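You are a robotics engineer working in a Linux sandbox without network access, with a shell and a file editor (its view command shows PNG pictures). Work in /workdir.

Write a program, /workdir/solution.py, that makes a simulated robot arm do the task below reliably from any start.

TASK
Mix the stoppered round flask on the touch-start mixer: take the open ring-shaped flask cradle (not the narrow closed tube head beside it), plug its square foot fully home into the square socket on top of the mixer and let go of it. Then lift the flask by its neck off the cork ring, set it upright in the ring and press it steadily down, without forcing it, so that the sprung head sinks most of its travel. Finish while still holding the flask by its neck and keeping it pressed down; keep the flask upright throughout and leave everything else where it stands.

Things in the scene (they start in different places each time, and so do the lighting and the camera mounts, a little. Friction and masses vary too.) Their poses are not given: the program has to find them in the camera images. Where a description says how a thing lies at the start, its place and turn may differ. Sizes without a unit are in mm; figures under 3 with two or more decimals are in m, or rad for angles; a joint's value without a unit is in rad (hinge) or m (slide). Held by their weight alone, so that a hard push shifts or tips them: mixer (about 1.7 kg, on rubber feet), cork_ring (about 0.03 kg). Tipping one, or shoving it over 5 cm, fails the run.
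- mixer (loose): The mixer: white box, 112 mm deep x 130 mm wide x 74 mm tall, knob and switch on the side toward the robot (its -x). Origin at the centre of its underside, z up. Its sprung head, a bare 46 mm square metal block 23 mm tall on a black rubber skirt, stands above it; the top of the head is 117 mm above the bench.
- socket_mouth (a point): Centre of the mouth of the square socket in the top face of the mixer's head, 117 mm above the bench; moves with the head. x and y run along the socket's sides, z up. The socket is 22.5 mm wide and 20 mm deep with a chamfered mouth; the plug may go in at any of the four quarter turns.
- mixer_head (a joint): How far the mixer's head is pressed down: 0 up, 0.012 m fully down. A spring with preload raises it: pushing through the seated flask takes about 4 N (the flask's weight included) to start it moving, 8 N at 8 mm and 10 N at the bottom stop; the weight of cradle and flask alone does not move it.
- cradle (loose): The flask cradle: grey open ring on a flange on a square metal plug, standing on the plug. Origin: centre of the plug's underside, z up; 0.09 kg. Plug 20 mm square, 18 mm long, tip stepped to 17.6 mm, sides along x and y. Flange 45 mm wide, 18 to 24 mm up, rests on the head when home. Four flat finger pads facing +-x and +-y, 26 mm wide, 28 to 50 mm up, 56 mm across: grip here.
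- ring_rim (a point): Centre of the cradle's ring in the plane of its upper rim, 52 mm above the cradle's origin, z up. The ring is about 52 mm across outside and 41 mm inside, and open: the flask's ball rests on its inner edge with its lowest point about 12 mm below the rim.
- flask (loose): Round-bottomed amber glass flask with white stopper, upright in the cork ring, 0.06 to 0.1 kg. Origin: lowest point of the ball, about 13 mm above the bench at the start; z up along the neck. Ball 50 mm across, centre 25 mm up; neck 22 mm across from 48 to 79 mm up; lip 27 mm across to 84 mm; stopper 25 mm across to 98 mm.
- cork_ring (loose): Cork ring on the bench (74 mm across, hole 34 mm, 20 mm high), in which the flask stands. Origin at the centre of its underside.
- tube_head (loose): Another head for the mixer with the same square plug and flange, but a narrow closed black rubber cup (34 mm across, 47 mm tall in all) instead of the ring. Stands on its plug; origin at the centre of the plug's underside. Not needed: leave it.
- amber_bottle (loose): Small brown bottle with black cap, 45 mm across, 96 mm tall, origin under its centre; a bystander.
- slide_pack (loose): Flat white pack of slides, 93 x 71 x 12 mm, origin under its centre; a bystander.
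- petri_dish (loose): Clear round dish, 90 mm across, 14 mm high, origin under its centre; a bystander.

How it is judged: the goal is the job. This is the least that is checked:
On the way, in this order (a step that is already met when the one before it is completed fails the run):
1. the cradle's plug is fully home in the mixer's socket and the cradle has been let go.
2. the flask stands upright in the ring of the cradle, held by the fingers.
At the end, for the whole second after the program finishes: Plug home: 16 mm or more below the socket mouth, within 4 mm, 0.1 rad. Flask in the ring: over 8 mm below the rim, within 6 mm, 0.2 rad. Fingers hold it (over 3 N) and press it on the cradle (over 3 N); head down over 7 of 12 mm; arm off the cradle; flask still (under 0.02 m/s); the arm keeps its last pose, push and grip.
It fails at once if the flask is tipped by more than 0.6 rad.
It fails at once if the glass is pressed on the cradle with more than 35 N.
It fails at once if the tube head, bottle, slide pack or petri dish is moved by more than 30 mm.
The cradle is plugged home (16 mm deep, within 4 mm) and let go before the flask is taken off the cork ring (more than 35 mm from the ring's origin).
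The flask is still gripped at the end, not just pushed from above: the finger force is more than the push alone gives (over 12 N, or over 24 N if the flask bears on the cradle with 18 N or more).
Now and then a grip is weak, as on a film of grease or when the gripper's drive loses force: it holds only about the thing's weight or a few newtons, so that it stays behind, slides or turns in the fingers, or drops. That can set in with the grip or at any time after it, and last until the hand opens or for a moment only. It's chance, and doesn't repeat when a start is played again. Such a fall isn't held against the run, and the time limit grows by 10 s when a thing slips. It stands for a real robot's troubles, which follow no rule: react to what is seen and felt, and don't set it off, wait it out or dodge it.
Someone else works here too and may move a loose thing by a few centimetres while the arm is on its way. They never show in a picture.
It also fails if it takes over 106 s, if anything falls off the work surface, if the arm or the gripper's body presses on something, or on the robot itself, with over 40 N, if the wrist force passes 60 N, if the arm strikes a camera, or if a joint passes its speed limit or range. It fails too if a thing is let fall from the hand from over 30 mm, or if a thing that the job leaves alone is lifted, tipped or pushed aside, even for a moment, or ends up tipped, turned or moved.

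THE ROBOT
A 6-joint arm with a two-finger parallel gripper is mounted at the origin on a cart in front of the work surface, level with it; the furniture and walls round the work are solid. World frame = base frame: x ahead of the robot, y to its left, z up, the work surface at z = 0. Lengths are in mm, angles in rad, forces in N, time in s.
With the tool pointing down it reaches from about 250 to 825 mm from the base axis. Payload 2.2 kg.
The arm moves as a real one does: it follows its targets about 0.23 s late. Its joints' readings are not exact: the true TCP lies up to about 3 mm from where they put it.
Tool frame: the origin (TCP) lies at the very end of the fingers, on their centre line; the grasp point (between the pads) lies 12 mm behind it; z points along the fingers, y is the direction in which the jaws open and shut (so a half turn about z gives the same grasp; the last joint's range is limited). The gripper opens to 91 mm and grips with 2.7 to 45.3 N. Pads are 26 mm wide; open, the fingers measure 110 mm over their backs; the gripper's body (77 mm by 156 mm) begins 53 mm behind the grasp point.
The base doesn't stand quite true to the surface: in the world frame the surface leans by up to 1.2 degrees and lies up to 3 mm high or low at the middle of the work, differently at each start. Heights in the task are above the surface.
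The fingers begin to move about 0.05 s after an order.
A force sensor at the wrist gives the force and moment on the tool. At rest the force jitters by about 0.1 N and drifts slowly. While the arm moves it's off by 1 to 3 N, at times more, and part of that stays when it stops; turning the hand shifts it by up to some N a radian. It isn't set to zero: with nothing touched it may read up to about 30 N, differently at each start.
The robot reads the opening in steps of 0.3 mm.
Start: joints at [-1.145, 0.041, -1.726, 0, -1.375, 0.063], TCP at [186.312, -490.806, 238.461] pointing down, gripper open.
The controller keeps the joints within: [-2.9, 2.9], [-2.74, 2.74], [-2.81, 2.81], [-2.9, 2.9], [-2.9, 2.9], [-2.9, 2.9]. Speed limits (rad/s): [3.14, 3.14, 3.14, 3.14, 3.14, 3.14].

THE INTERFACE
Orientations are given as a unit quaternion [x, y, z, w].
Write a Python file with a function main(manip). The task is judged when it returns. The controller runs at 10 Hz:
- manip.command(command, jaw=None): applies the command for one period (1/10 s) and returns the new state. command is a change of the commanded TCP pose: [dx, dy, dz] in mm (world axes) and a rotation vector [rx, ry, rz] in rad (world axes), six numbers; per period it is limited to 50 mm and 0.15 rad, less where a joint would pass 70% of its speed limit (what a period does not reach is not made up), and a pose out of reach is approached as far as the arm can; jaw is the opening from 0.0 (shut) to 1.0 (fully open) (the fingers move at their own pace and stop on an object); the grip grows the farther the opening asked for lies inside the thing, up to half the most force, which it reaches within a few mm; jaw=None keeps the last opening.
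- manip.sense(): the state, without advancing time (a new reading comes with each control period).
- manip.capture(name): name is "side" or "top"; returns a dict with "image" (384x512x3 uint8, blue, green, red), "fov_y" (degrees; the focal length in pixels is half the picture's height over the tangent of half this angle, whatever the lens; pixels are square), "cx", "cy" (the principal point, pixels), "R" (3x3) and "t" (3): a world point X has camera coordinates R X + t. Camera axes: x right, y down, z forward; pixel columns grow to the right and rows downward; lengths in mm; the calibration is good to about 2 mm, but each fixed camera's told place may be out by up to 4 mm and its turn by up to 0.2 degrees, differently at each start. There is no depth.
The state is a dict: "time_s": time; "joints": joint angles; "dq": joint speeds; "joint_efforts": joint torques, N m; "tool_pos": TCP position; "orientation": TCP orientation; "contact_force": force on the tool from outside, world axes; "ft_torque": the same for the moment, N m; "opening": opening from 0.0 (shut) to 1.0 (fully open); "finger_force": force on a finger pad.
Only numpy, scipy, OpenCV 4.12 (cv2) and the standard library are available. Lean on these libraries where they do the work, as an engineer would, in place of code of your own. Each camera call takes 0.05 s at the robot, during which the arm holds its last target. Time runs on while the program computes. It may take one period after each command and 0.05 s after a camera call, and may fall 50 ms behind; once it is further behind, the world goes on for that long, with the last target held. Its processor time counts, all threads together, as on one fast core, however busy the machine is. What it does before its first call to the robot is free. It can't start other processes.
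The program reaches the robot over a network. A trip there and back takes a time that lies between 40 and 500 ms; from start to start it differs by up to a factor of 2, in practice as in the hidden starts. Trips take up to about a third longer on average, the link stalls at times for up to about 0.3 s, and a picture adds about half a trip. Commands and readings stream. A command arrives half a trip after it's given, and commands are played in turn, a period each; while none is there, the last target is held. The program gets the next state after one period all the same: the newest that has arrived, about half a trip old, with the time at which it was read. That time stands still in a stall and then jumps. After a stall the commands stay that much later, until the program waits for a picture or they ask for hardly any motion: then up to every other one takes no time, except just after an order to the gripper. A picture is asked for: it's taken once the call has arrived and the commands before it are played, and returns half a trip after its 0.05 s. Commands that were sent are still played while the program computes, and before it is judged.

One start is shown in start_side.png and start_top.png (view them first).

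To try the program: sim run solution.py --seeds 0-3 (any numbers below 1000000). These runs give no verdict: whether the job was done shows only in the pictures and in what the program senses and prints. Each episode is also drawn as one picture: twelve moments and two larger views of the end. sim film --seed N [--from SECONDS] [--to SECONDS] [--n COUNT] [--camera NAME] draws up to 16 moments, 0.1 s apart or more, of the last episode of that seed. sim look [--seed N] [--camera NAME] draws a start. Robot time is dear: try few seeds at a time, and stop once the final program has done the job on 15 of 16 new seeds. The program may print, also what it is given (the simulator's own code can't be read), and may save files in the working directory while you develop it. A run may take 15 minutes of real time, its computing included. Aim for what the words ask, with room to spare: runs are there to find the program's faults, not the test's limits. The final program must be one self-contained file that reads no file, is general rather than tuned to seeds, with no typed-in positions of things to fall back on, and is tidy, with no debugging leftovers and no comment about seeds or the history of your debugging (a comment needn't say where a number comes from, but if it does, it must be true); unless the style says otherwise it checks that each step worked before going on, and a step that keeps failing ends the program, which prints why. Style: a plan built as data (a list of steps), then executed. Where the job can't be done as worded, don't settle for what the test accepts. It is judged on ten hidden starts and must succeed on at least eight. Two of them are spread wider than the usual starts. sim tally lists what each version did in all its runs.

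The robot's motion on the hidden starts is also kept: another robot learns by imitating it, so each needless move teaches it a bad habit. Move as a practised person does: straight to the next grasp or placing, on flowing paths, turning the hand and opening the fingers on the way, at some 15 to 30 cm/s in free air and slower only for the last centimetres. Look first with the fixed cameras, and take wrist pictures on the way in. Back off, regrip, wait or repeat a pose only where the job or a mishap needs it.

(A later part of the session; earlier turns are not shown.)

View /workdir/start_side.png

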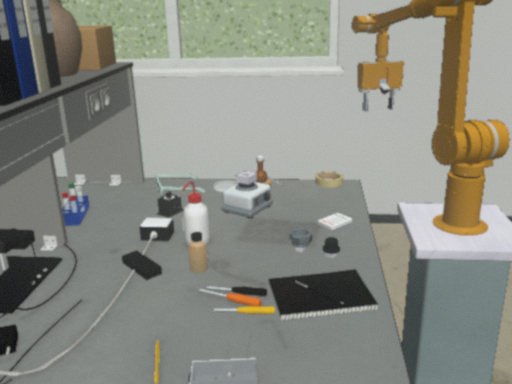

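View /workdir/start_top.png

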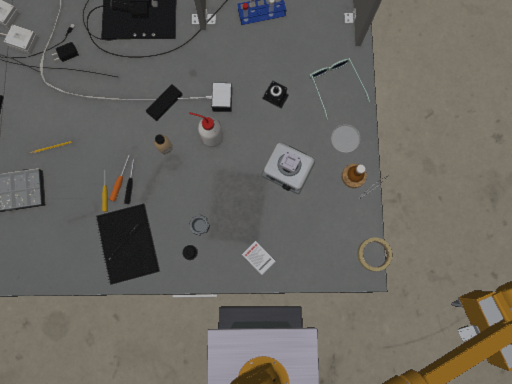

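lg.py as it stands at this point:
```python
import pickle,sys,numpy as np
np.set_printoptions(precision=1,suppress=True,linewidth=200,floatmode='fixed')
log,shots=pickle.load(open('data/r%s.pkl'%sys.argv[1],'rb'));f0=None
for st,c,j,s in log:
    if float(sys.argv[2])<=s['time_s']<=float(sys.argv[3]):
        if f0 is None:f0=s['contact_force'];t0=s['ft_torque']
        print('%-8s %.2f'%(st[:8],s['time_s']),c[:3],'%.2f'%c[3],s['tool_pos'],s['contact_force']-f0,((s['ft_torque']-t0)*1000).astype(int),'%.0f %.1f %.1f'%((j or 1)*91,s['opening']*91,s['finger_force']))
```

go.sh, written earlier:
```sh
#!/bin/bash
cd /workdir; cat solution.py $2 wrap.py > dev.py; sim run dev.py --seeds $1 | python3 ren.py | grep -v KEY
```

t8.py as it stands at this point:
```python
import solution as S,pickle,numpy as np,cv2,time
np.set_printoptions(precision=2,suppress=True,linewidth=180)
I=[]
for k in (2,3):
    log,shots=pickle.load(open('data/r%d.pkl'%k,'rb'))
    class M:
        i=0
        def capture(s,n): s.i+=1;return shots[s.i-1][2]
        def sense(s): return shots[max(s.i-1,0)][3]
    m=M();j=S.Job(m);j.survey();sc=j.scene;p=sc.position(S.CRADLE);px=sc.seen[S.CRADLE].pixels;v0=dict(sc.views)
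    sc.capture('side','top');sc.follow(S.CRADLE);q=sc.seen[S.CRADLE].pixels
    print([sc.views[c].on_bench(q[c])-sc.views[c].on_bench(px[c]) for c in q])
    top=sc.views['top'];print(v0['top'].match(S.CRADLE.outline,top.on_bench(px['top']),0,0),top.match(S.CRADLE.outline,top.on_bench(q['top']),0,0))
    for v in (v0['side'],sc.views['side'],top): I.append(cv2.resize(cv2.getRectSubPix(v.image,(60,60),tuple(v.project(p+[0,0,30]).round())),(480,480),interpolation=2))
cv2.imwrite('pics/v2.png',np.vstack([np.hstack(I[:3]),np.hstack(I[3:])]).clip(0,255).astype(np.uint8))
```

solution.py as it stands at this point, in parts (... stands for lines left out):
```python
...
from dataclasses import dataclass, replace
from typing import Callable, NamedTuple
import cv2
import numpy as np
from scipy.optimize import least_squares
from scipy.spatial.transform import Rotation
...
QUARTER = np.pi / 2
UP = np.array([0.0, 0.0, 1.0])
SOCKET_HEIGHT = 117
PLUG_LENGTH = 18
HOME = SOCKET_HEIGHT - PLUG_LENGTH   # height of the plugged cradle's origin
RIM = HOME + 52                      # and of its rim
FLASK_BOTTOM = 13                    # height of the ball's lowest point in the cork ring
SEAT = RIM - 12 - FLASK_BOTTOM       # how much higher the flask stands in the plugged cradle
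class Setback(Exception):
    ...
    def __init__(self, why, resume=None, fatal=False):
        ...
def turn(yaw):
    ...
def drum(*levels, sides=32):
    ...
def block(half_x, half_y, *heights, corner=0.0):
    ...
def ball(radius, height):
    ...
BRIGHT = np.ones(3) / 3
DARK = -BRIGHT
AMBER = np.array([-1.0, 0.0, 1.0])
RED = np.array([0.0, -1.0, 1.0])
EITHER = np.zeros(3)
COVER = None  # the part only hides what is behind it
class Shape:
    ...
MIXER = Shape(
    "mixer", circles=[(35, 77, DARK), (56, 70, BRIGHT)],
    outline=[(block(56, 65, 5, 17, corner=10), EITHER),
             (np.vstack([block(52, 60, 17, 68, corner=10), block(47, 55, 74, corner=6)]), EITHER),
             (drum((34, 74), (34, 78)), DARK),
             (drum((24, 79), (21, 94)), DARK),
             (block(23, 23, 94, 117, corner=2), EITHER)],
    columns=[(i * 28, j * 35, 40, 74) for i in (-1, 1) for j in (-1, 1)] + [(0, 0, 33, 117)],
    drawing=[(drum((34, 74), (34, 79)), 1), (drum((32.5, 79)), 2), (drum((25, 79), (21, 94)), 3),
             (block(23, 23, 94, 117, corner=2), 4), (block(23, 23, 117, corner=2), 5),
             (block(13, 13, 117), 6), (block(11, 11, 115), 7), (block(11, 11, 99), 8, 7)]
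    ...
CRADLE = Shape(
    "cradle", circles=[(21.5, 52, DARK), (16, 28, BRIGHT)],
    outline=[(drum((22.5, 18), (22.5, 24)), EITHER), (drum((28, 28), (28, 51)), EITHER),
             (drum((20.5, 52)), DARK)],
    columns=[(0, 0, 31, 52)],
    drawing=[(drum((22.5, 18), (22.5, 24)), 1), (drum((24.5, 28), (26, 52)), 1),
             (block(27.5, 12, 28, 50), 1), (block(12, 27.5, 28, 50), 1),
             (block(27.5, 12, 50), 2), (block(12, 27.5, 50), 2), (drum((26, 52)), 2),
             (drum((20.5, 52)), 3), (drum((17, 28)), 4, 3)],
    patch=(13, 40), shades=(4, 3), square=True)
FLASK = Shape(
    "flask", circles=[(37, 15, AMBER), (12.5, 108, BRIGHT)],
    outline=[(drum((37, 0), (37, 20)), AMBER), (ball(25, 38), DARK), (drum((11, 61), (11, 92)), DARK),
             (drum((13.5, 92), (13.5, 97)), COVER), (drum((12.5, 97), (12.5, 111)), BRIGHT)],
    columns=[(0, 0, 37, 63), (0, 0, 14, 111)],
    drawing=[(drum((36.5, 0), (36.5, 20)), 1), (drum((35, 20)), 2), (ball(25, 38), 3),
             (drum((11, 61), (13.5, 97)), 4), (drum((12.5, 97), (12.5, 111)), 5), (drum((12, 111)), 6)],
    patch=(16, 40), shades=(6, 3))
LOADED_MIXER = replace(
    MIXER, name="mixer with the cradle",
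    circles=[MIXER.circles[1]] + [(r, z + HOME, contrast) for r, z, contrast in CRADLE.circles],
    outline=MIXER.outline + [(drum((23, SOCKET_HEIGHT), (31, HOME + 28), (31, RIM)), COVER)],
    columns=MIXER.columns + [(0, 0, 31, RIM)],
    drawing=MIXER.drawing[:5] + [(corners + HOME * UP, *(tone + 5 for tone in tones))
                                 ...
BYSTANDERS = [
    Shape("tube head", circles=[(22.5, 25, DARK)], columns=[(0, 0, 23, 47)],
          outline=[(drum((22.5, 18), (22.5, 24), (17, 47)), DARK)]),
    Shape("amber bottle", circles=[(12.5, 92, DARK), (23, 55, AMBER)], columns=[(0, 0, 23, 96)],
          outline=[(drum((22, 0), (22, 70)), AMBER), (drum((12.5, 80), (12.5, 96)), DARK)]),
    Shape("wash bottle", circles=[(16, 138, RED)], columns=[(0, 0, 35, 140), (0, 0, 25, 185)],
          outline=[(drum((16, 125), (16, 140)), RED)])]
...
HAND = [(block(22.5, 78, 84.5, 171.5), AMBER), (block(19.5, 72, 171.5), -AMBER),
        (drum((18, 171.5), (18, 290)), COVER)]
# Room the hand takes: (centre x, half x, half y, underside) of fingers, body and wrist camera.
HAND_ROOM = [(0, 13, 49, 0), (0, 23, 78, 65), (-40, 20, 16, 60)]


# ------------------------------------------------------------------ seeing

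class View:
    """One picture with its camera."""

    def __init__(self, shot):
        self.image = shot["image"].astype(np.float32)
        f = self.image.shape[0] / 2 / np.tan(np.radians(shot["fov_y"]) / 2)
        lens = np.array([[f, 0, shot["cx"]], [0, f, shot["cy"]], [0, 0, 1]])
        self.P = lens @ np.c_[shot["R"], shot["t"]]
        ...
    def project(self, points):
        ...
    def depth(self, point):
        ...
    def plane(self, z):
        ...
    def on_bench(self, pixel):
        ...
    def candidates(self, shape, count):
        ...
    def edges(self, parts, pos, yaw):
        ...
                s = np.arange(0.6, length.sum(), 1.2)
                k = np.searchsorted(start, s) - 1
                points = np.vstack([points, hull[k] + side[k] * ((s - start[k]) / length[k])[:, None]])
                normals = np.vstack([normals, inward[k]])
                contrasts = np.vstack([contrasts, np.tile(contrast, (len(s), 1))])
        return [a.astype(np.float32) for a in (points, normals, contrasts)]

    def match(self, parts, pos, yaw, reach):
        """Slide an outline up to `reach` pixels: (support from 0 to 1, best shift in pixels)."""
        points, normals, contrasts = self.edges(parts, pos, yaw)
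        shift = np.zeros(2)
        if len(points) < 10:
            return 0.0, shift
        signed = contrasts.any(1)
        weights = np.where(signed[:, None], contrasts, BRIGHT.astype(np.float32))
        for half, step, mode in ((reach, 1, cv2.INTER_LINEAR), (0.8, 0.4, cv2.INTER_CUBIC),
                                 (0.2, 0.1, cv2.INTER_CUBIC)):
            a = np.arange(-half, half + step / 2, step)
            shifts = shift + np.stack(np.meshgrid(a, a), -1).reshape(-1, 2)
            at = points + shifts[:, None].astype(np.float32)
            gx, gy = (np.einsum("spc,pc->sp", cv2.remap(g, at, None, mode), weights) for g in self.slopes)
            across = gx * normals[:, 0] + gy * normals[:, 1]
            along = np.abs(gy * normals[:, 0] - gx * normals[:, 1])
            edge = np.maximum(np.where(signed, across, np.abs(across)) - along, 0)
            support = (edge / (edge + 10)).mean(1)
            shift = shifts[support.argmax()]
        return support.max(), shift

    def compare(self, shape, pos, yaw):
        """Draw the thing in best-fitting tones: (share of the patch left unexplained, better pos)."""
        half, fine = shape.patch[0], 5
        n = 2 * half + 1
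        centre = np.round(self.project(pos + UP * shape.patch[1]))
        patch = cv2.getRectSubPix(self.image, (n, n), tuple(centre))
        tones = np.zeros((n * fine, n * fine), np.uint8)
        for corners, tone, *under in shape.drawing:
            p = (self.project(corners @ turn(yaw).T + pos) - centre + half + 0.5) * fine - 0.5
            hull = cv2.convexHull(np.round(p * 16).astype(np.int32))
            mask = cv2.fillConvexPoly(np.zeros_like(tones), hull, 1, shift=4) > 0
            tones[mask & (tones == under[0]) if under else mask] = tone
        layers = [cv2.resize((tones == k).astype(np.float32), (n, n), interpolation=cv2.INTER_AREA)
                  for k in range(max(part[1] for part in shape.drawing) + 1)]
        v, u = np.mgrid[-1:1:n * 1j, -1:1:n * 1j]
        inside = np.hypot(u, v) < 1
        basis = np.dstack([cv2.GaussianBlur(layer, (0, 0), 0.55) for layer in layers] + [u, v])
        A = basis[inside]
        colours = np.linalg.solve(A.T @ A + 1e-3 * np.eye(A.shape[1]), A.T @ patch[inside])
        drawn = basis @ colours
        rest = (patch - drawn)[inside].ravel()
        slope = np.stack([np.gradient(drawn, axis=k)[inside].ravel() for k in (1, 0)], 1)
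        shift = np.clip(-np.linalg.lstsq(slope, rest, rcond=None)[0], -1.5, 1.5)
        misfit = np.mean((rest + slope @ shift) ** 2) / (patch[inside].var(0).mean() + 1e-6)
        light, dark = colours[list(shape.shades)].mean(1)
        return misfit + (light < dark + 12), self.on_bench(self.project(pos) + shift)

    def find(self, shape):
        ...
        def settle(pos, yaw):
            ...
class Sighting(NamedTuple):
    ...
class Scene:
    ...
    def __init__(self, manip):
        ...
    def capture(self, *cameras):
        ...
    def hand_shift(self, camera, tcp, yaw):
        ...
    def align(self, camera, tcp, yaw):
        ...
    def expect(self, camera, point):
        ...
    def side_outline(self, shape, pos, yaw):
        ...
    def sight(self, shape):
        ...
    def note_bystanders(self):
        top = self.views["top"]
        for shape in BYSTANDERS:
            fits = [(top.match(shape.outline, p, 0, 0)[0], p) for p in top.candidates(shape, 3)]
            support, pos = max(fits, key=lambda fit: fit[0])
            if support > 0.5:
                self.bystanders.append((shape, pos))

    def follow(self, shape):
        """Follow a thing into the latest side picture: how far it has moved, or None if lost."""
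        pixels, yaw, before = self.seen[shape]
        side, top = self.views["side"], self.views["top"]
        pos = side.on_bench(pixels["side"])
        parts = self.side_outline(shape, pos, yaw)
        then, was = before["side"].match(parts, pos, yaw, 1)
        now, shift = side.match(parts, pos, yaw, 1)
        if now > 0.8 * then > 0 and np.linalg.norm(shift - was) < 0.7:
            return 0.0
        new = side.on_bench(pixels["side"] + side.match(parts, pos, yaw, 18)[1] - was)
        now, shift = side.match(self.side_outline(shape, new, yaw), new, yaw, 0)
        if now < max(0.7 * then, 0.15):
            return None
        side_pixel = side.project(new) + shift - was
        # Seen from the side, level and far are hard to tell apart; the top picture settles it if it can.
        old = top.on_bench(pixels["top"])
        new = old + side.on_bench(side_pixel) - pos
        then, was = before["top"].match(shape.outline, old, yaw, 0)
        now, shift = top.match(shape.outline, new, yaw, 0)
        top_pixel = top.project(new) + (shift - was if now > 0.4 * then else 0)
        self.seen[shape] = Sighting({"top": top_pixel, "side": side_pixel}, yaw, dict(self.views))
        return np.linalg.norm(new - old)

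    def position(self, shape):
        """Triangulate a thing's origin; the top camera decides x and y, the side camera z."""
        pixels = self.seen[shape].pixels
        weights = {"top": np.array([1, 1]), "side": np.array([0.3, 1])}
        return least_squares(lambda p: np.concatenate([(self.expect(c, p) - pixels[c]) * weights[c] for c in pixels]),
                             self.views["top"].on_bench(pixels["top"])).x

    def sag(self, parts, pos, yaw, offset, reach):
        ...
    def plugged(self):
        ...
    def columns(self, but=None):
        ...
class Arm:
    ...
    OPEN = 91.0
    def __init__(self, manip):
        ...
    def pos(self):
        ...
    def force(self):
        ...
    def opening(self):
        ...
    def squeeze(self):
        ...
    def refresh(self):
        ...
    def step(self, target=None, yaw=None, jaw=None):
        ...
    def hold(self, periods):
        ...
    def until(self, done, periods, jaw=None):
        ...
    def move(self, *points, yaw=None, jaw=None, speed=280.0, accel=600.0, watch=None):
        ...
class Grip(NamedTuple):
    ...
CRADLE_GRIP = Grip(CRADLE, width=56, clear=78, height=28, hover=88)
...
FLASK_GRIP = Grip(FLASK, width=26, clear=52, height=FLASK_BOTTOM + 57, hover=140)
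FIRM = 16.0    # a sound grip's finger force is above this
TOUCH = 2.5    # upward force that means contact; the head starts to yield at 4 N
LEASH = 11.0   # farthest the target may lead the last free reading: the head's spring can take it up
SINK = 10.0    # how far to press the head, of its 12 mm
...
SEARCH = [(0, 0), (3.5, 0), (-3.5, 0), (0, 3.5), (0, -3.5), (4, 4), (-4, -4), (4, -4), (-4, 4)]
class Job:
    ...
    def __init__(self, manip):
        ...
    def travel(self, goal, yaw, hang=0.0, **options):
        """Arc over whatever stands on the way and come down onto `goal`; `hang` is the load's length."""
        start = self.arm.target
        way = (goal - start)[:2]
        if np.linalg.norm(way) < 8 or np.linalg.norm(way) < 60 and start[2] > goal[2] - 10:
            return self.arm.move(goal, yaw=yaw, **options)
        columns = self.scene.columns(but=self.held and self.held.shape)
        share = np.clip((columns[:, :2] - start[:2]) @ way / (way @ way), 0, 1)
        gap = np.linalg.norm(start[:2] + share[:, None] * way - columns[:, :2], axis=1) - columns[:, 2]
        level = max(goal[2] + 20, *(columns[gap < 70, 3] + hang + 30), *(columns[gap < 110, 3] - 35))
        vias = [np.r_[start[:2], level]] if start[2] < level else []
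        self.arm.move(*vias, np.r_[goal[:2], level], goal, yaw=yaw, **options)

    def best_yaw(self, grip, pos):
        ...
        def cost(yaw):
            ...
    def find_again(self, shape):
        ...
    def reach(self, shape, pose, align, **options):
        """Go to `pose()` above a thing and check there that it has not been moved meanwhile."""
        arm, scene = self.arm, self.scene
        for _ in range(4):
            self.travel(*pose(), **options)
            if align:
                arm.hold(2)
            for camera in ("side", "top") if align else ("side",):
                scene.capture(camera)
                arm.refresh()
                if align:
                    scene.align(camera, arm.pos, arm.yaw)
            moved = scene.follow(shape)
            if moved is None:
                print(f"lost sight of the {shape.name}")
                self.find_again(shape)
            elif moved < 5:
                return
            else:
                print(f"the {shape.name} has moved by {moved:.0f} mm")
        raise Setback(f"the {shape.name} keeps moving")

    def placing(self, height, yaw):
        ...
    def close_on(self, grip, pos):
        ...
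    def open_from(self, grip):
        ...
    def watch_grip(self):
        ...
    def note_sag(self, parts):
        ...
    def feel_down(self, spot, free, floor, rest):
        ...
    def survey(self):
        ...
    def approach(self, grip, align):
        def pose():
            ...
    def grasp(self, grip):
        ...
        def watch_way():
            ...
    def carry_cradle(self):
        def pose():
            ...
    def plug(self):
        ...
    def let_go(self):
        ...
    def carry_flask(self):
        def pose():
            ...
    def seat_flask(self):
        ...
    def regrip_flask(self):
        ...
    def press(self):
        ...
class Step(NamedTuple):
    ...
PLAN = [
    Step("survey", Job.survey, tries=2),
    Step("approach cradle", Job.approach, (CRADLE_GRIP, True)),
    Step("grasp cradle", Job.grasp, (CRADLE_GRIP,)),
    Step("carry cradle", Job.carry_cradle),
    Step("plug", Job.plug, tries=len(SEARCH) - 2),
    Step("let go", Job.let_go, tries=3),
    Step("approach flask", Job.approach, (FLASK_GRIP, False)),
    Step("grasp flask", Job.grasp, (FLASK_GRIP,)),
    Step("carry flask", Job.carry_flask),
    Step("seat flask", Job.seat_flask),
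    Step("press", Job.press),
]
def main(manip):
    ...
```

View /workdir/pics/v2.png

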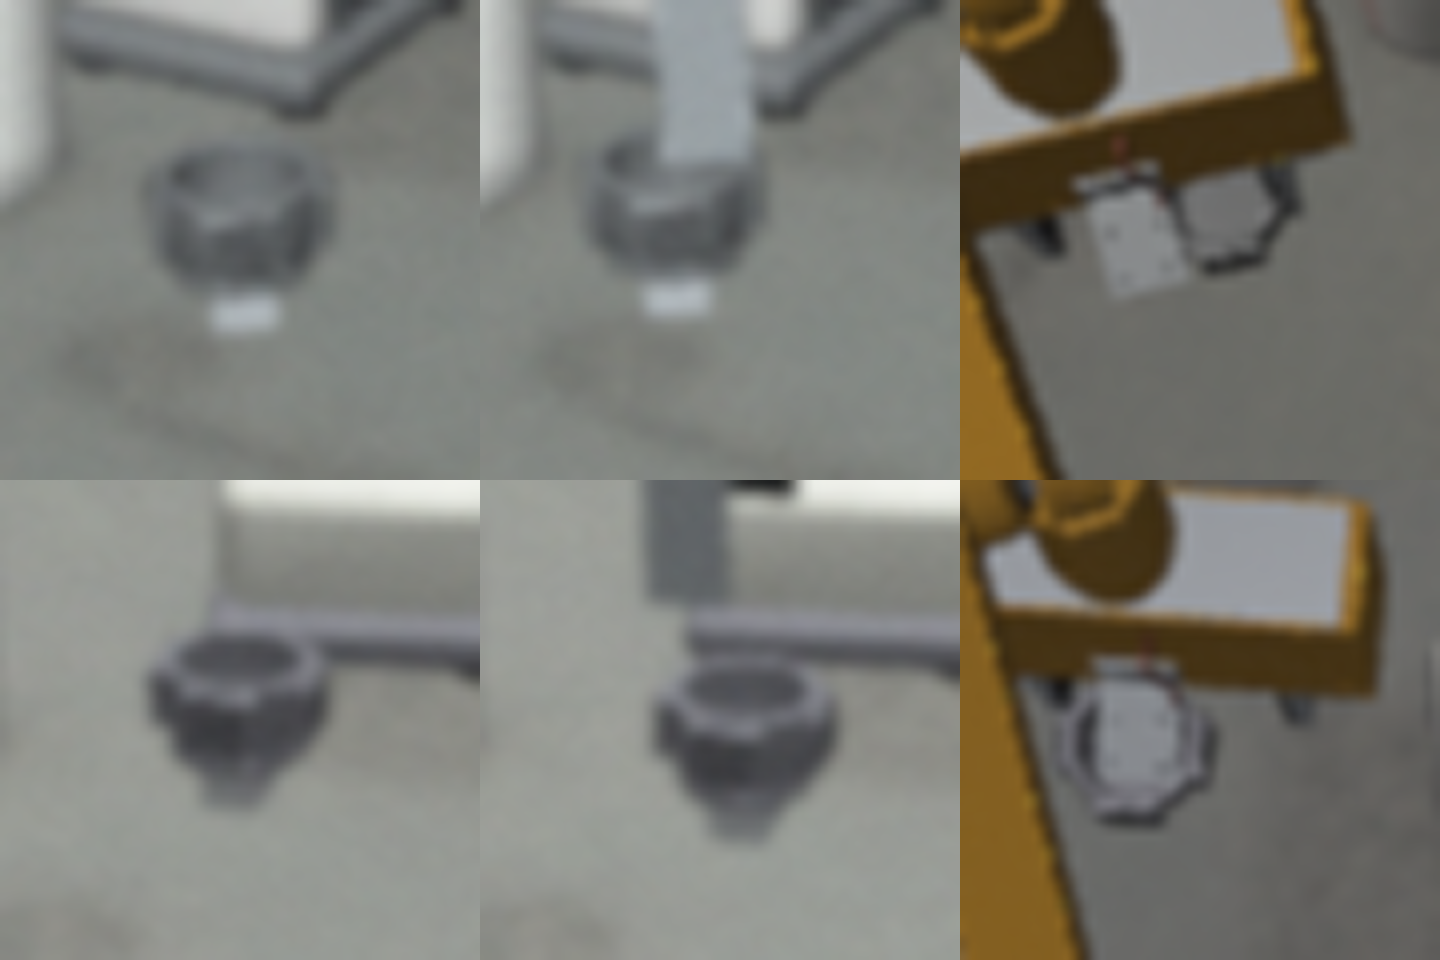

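```bash
cd /workdir; cat > t9.py <<'E'
import solution as S,pickle,numpy as np,cv2,time
np.set_printoptions(precision=2,suppress=True,linewidth=180)
I=[]
log,shots=pickle.load(open('data/r2.pkl','rb'))
class M:
    i=0
    def capture(s,n): s.i+=1;return shots[s.i-1][2]
    def sense(s): return shots[max(s.i-1,0)][3]
m=M();j=S.Job(m);j.survey();sc=j.scene
while m.i<len(shots):
    st=shots[m.i][0]
    for c in ('side','top'):
        sc.capture(c);sc.align(c,m.sense()['tool_pos'],shots[m.i-1][4][3])
    sh=S.MIXER if 'carry' in st else S.CRADLE
    print(st,m.sense()['tool_pos'],sc.hand,sc.position(sh),sc.follow(sh),sc.position(sh))
    if sh is S.MIXER:
        for c in ('side',):
            v=sc.views[c];I.append(cv2.resize(cv2.getRectSubPix(v.image,(70,70),tuple(v.project(np.array([642,29,120.])).round())),(480,480),interpolation=2))
I+=[I[0]*0]*8
cv2.imwrite('pics/v2.png',np.vstack([np.hstack(I[:4]),np.hstack(I[4:8])]).clip(0,255).astype(np.uint8))
E
python3 t9.py; python3 lg.py 2 14 16.2
```

View /workdir/pics/v2.png

```text
approach cradle [626.71 243.55  83.8 ] {'side': (array([-1.4,  3. ]), np.float64(1222.0400395803981)), 'top': (array([-1. , -1.1]), np.float64(1228.9513386535489))} [621.98 239.94   1.22] 19.120434214137124 [636.26 232.65   3.27]
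approach cradle [636.37 232.32  92.09] {'side': (array([-1.6,  4.2]), np.float64(1229.7569923387207)), 'top': (array([-1.1, -1.1]), np.float64(1222.6073284603353))} [635.53 231.85   6.26] 0.0 [635.53 231.85   6.26]
carry cradle [642.88  28.87 174.71] {'side': (array([-2.1,  3.4]), np.float64(1385.87945235148)), 'top': (array([-1. , -1.4]), np.float64(1139.7859653475352))} [642.13  29.7    1.26] 0.0 [642.13  29.7    1.26]
carry cradle [642.41  28.63 173.1 ] {'side': (array([-2. ,  5.1]), np.float64(1388.1297522303428)), 'top': (array([-0.6, -1.2]), np.float64(1141.2578858838397))} [641.32  30.62   7.02] 0.0 [641.32  30.62   7.02]
carry cradle [641.56  30.33 178.91] {'side': (array([-2.1,  4.9]), np.float64(1384.4369320182986)), 'top': (array([-1. , -1.4]), np.float64(1135.431672075744))} [641.05  29.58   5.87] 0.0 [641.05  29.58   5.87]
carry cradle [641.28  29.24 177.74] {'side': (array([-2.,  5.]), np.float64(1384.616805224272)), 'top': (array([-0.6, -1.2]), np.float64(1136.49895355705))} [641.41  30.63   6.69] 0.0 [641.41  30.63   6.69]
carry cradle [641.69  29.94 178.59] {'side': (array([-2.2,  5. ]), np.float64(1384.234878766487)), 'top': (array([-0.6, -1.2]), np.float64(1135.7555591582384))} [641.35  30.63   6.7 ] 0.0 [641.35  30.63   6.7 ]
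carry cradle [641.59  30.26 178.55] {'side': (array([-2.,  5.]), np.float64(1384.6459660700011)), 'top': (array([-0.5, -1.1]), np.float64(1135.781919948249))} [641.64  30.9    6.82] 0.0 [641.64  30.9    6.82]
carry cradle [641.87  30.43 178.66] {'side': (array([-2. ,  5.2]), np.float64(1382.8168496704855)), 'top': (array([-0.8, -1.2]), np.float64(1135.733664055947))} [641.32  30.08   7.03] 0.0 [641.32  30.08   7.03]
plug     14.04 [642.3  29.6 140.4] -0.41 [642.3  28.8 149.2] [0.0 0.0 0.0] [0 0 0] 42 55.7 22.6
plug     14.18 [642.3  29.6 139.1] -0.41 [642.7  28.7 146.0] [-1.8  0.6  6.2] [117 434 -16] 42 55.7 22.6
plug     14.28 [642.3  29.6 138.5] -0.41 [642.8  28.7 144.4] [-2.2  0.9  6.6] [174 456   3] 42 55.7 22.6
carry cr 14.38 [642.3  29.6 139.3] -0.41 [642.8  28.7 143.6] [-2.4  0.9  7.1] [181 515 -21] 42 55.7 22.6
carry cr 14.47 [642.3  29.6 144.9] -0.41 [642.8  28.7 143.2] [-2.6  0.9  7.4] [195 540   2] 42 55.7 22.6
carry cr 14.57 [642.3  29.6 155.4] -0.41 [642.8  28.8 142.8] [-2.7  1.1  7.7] [184 576 -10] 42 55.7 22.6
carry cr 14.67 [642.3  29.6 166.0] -0.41 [642.8  28.8 142.2] [-2.5  1.5  8.2] [205 583   0] 42 55.7 22.6
carry cr 14.77 [642.3  29.6 171.6] -0.41 [642.8  28.8 141.8] [-2.7  1.1  7.9] [225 582   1] 42 55.7 22.6
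carry cr 14.88 [642.3  29.6 172.4] -0.41 [642.8  28.8 141.8] [-2.8  1.2  7.8] [218 584  -2] 42 55.7 22.6
carry cr 14.97 [642.3  29.6 172.4] -0.41 [642.6  28.8 141.8] [-0.7  1.5  7.6] [323  73  18] 42 55.7 22.6
carry cr 15.07 [642.3  29.6 172.4] -0.41 [640.5  28.8 144.3] [ 2.8  6.4 -2.1] [1326 -583   -2] 42 55.7 22.6
plug     16.18 [644.3  29.2 166.4] -0.41 [642.4  28.6 173.2] [-0.1  0.1  0.1] [-8 15 -5] 42 55.7 22.6
```

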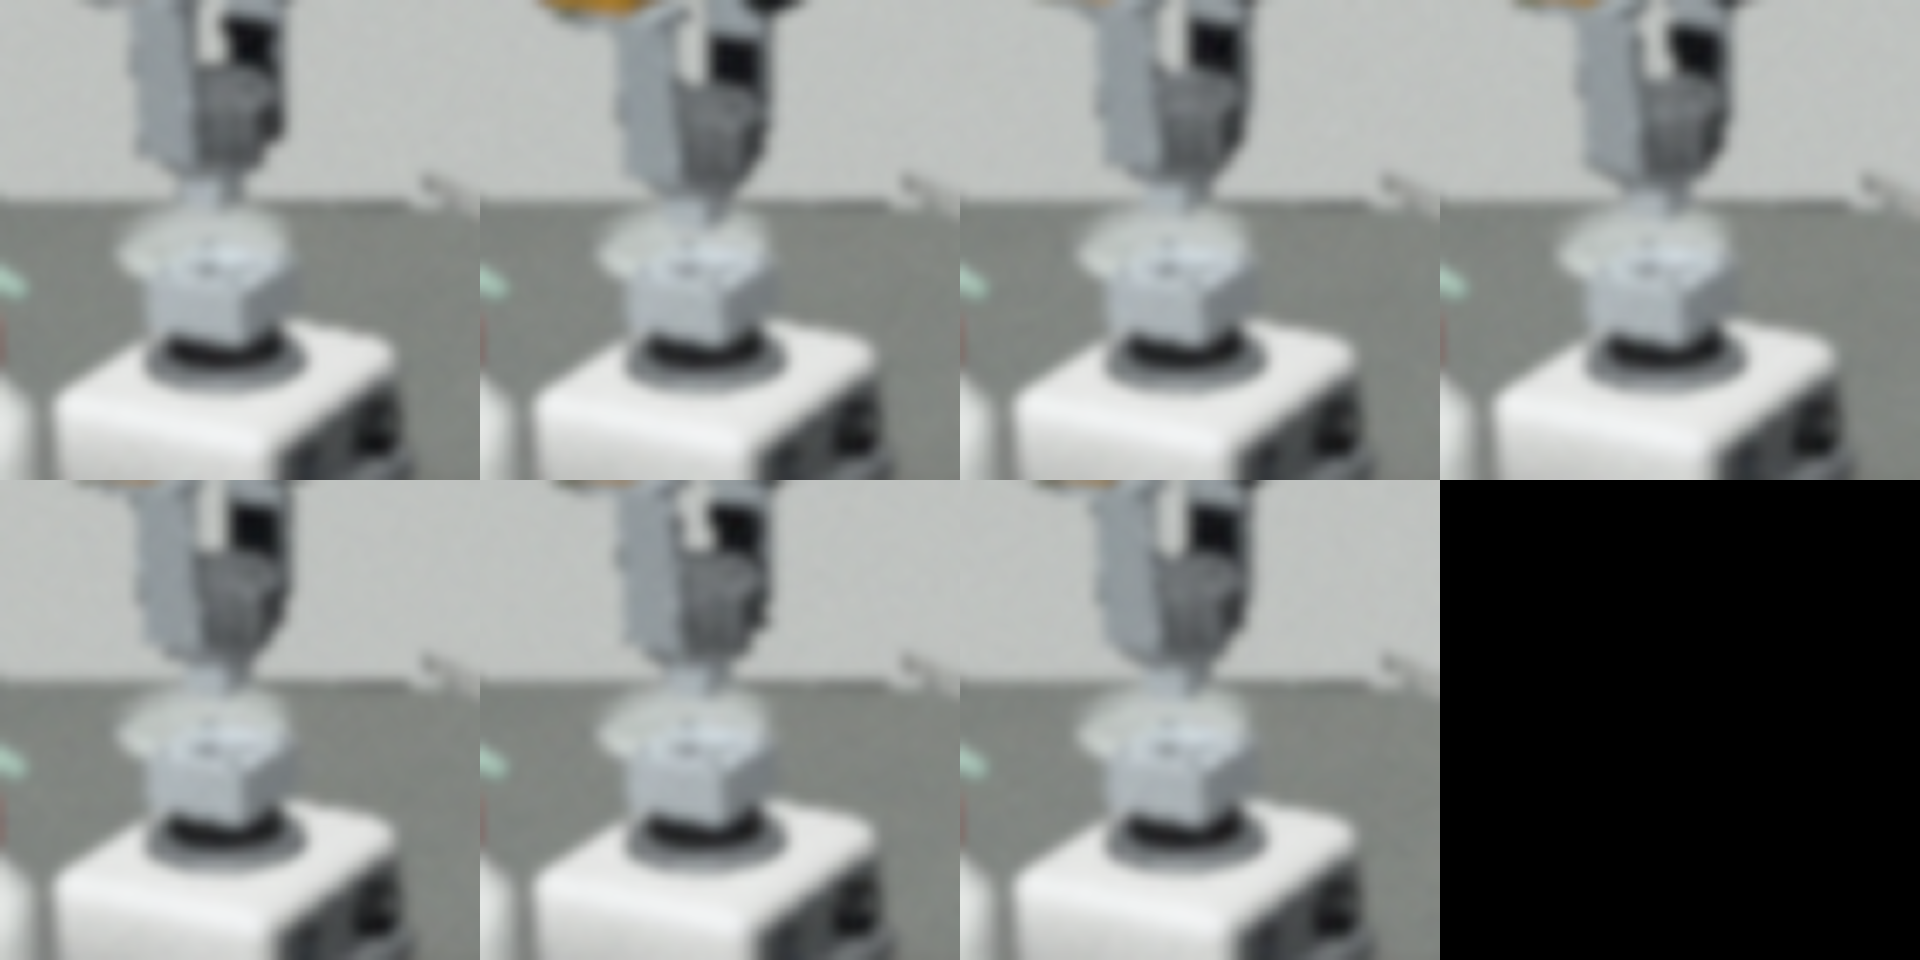

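```bash
cd /workdir; python3 - <<'E'
s=open('solution.py').read()
a=s.index('    def match(');b=s.index('    def compare(')
s=s[:a]+'''    def match(self, parts, pos, yaw, reach):
        """Slide an outline up to `reach` pixels: (support from 0 to 1, best shift in pixels)."""
        points, normals, contrasts = self.edges(parts, pos, yaw)
        if len(points) < 10:
            return 0.0, np.zeros(2)
        signed = contrasts.any(1)
        weights = np.where(signed[:, None], contrasts, BRIGHT.astype(np.float32))

        def support(shifts):
            gx, gy = (np.einsum("spc,pc->sp", sample(g, points + shifts[:, None]), weights) for g in self.slopes)
            across = gx * normals[:, 0] + gy * normals[:, 1]
            along = np.abs(gy * normals[:, 0] - gx * normals[:, 1])
            edge = np.maximum(np.where(signed, across, np.abs(across)) - along, 0)
            return (edge / (edge + 10)).mean(1)

        return best_shift(support, (reach, 1), (0.8, 0.4), (0.2, 0.1))

    def likeness(self, before, parts, pos, yaw, height):
        """A function of level shifts: the share of a thing's outline that looks as it did `before`."""
        points, normals, _ = self.edges(parts, pos, yaw)
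        if len(points) < 10:
            return lambda shifts: np.zeros(len(shifts))
        points = np.vstack([points, points + normals])
        colours = sample(before.image, points[None])
        level = cv2.perspectiveTransform(points[None], np.linalg.inv(self.plane(height)))

        def share(shifts):
            change = sample(self.image, cv2.perspectiveTransform(level + shifts[:, None], self.plane(height))) - colours
            return np.exp(-(change ** 2).mean(2) / 8 ** 2).mean(1)

        return share

'''+s[b:]
s=s.replace('''class View:
''','''def sample(image, pixels):
    return cv2.remap(image, pixels.astype(np.float32), None, cv2.INTER_CUBIC)


def best_shift(score, *grids):
    """Maximise `score` over ever finer grids of plane shifts, each given as (reach, step)."""
    best = np.zeros(2)
    for reach, step in grids:
        a = np.arange(-reach, reach + step / 2, step)
        shifts = best + np.stack(np.meshgrid(a, a), -1).reshape(-1, 2)
        scores = score(shifts)
        best = shifts[scores.argmax()]
    return scores.max(), best


class View:
''')
a=s.index('    def follow(');b=s.index('    def position(')
s=s[:a]+'''    def follow(self, shape):
        """Follow a thing into the latest pictures: how far it has moved, or None if it is lost."""
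        pixels, yaw, before = self.seen[shape]
        pos = {camera: before[camera].on_bench(pixel) for camera, pixel in pixels.items()}
        parts = self.side_outline(shape, pos["side"], yaw)
        side = self.views["side"].likeness(before["side"], parts, pos["side"], yaw, shape.patch[1])
        share, shift = best_shift(side, (4, 1))
        if share > 0.5 and np.abs(shift * [1, 0.4]).max() < 1.5:
            return 0.0
        self.capture("top")
        top = self.views["top"].likeness(before["top"], shape.outline, pos["top"], yaw, shape.patch[1])
        _, shift = best_shift(lambda shifts: side(shifts) + top(shifts), (54, 3), (3, 1), (0.75, 0.25))
        if max(side(shift[None]), top(shift[None])) < 0.45:
            return None
        pixels = {camera: before[camera].project(p + np.r_[shift, 0]) for camera, p in pos.items()}
        self.seen[shape] = Sighting(pixels, yaw, dict(self.views))
        return np.linalg.norm(shift)

'''+s[b:]
s=s.replace('''        """Arc over whatever stands on the way and come down onto `goal`; `hang` is the load's length."""''','''        """Arc over whatever stands on the way and come down onto `goal`; `hang` is the load's length.

        A goal close by is reached directly. Returns whether the hand came down onto it.
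        """''')
s=s.replace('''            return self.arm.move(goal, yaw=yaw, **options)
''','''            self.arm.move(goal, yaw=yaw, **options)
            return False
''').replace('''        self.arm.move(*vias, np.r_[goal[:2], level], goal, yaw=yaw, **options)
''','''        self.arm.move(*vias, np.r_[goal[:2], level], goal, yaw=yaw, **options)
        return True
''').replace('level = max(goal[2] + 20,','level = max(goal[2] + 30,')
s=s.replace('''            self.travel(*pose(), **options)
            if align:
                arm.hold(2)
            for camera in ("side", "top") if align else ("side",):
                scene.capture(camera)
                arm.refresh()
                if align:
                    scene.align(camera, arm.pos, arm.yaw)
''','''            # The joints have play, so the cameras are only aligned with a hand that is on its way down.
            if self.travel(*pose(), **options) and align:
                arm.hold(2)
                for camera in ("side", "top"):
                    scene.capture(camera)
                    arm.refresh()
                    scene.align(camera, arm.pos, arm.yaw)
            else:
                scene.capture("side")
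                arm.refresh()
''')
open('solution.py','w').write(s)
E
cat > t8.py <<'E'
import solution as S,pickle,numpy as np,cv2,time,sys
np.set_printoptions(precision=2,suppress=True,linewidth=180)
ob=S.best_shift
for k in map(int,sys.argv[1:]):
    log,shots=pickle.load(open('data/r%d.pkl'%k,'rb'))
    class M:
        i=0
        def capture(s,n): s.i+=1;return shots[s.i-1][2]
        def sense(s): return shots[max(s.i-1,0)][3]
    m=M();j=S.Job(m);j.survey();sc=j.scene;p=sc.position(S.CRADLE);px=sc.seen[S.CRADLE].pixels;v0=dict(sc.views)
    sc.capture('side','top');sh=S.CRADLE
    L=[sc.views[c].likeness(v0[c],sh.outline,v0[c].on_bench(px[c]),0,40) for c in ('side','top')]
    t=time.time()
    for f in (L[0],L[1],lambda s:L[0](s)+L[1](s)): print(k,S.best_shift(f,(54,3),(3,1),(.75,.25)),f(np.zeros((1,2))))
    print(time.time()-t)
E
python3 t8.py 0 1 2 3
cat > wig.py <<'E'

def _wiggle(job):
    arm=job.arm;mouth=job.placing(SOCKET_HEIGHT,arm.yaw);rest=arm.force
    stop=job.feel_down(mouth[:2],mouth[2]+4,mouth[2]-14,rest)
    print('stop',stop and mouth[2]-stop,'mouth',mouth,'yaw',arm.yaw)
    if stop is not None: return
    c=arm.target.copy();arm.hold(3);rest=arm.hold(3);R=turn(arm.yaw)
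    for ax in (0,1):
        for sg in (1,-1):
            P=[]
            def w(): P.append((((arm.pos-mouth)@R)[ax],((arm.force-rest)@R)[ax]))
            for i in range(40):
                arm.step(arm.target+R[:,ax]*sg*.4);w()
                if -sg*P[-1][1]>1.2:break
            print(ax,sg,'wall at %.1f'%P[-1][0],np.array(P[-4:]).ravel())
            arm.move(c,speed=40);arm.hold(6)
PLAN=PLAN[:4]+[Step('wig',_wiggle)]
E
./go.sh 1-5 wig.py
```

```text
0 (np.float32(0.8735614), array([ 0.  , -0.25])) [0.87]
0 (np.float32(0.30501854), array([ 35.5 , -45.75])) [0.06]
0 (np.float32(0.9361888), array([ 0.  , -0.25])) [0.93]
0.15757060050964355
1 (np.float32(0.8237537), array([ 0.  , -0.25])) [0.82]
1 (np.float32(0.31273994), array([-46.,  12.])) [0.19]
1 (np.float32(1.0072138), array([0., 0.])) [1.01]
0.1323239803314209
2 (np.float32(0.62699836), array([16.25, -9.25])) [0.12]
2 (np.float32(0.28428826), array([-53.5,  11. ])) [0.13]
2 (np.float32(0.8672975), array([16.5 , -8.75])) [0.24]
0.09361863136291504
3 (np.float32(0.63536865), array([-12.25,  21.  ])) [0.23]
3 (np.float32(0.41368282), array([-12.5,  21. ])) [0.06]
3 (np.float32(1.0479224), array([-12.25,  21.  ])) [0.29]
0.08935785293579102
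seed 1: ran (22.01 s, 0.19 s of it while the program computed)
  peaks (forces smoothed over 0.04 s; joint_speed as a share of its limit): {'wrist_N': 8.65, 'joint_speed': 0.24}
  printed:
    13.1 stop None mouth [658.9 -65.4 146.5] yaw 0.3017993877991493
    15.0 0 1 wall at 1.8 [-0.1 -0.3  1.  -0.8  1.5 -1.1  1.8 -3. ]
    16.7 0 -1 wall at -0.8 [ 0.   0.1 -0.5  0.1 -0.7  1.2 -0.8  2.6]
    17.5 1 1 wall at -0.7 [-0.7 -3.5]
    19.6 1 -1 wall at -1.1 [-0.9 -1.  -1.   0.3 -1.   0.8 -1.1  2.1]
    20.5 done: the flask is held pressed down in the cradle
    survey@0.0 approach_cradle@0.7 grasp_cradle@5.8 carry_cradle@7.7 wig@11.4
seed 2: ran (25.02 s, 0.21 s of it while the program computed)
  peaks (forces smoothed over 0.04 s; joint_speed as a share of its limit): {'wrist_N': 7.83, 'joint_speed': 0.21}; upsets: ['cradle was moved 19 mm at 4.5 s']
  printed:
    6.6 the cradle has moved by 19 mm
    15.0 stop None mouth [642.4  29.9 147.8] yaw -0.41269908169872416
    16.9 0 1 wall at 1.8 [-0.   0.2 -0.1  0.1  0.4  0.2  1.8 -3.2]
    19.2 0 -1 wall at -1.1 [ 1.4  0.3  0.6  0.3  0.1  0.3 -1.1  2.6]
    20.1 1 1 wall at -0.6 [-0.6 -1.3]
    22.4 1 -1 wall at -1.6 [-0.4  1.  -0.8  0.7 -1.4  0.5 -1.6  3.4]
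    23.3 done: the flask is held pressed down in the cradle
    survey@0.0 approach_cradle@1.0 grasp_cradle@7.7 carry_cradle@9.6 wig@13.2
seed 3: ran (15.93 s, 0.2 s of it while the program computed)
  peaks (forces smoothed over 0.04 s; joint_speed as a share of its limit): {'wrist_N': 7.32, 'joint_speed': 0.21}; upsets: ['cradle was moved 25 mm at 4.0 s']
  printed:
    6.6 the cradle has moved by 24 mm
    14.2 stop -1.2120634360486235 mouth [586.3   8.5 143.8] yaw 0.09089969389957472
    14.2 done: the flask is held pressed down in the cradle
    survey@0.0 approach_cradle@1.1 grasp_cradle@7.8 carry_cradle@9.7 wig@13.0
seed 4: ran (24.24 s, 0.22 s of it while the program computed)
  peaks (forces smoothed over 0.04 s; joint_speed as a share of its limit): {'wrist_N': 7.27, 'joint_speed': 0.24}
  printed:
    13.5 stop None mouth [ 624.9 -109.2  152.6] yaw -0.43269908169872406
    15.4 0 1 wall at 2.0 [-0.   0.  -0.  -0.1  1.6 -0.2  2.  -4.2]
    17.5 0 -1 wall at -1.1 [ 1.5 -0.   0.5  0.2 -0.7  0.3 -1.1  2.8]
    19.7 1 1 wall at 1.7 [ 0.1 -0.4  0.7 -0.3  1.3 -0.1  1.7 -2.1]
    21.6 1 -1 wall at -0.9 [ 1.6 -0.1  0.9 -0.  -0.4 -0.1 -0.9  1.5]
    22.6 done: the flask is held pressed down in the cradle
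    survey@0.0 approach_cradle@1.1 grasp_cradle@6.0 carry_cradle@7.9 wig@11.5
seed 5: ran (21.67 s, 0.12 s of it while the program computed)
  peaks (forces smoothed over 0.04 s; joint_speed as a share of its limit): {'wrist_N': 6.73, 'joint_speed': 0.22}
  printed:
    11.7 stop None mouth [662.4 -70.4 147. ] yaw -0.2017993877991494
    13.4 0 1 wall at 1.3 [-0.2  0.  -0.3 -0.   0.7  0.1  1.3 -4.1]
    15.4 0 -1 wall at -1.5 [ 0.9 -0.3  0.1 -0.3 -0.5 -0.4 -1.5  1.3]
    17.0 1 1 wall at -0.0 [-1.1 -0.  -1.  -0.5 -0.5 -0.1 -0.  -1.4]
    19.2 1 -1 wall at -2.4 [ 0.1 -2.8 -0.1 -0.1 -1.1 -0.  -2.4  1.4]
    20.1 done: the flask is held pressed down in the cradle
    survey@0.0 approach_cradle@0.9 grasp_cradle@5.0 carry_cradle@6.8 wig@10.0
seed 1 drawn, picture: /workdir/pics/film_28_1.png
seed 2 drawn, picture: /workdir/pics/film_28_2.png
seed 3 drawn, picture: /workdir/pics/film_28_3.png
seed 4 drawn, picture: /workdir/pics/film_28_4.png
seed 5 drawn, picture: /workdir/pics/film_28_5.png
5 run
```

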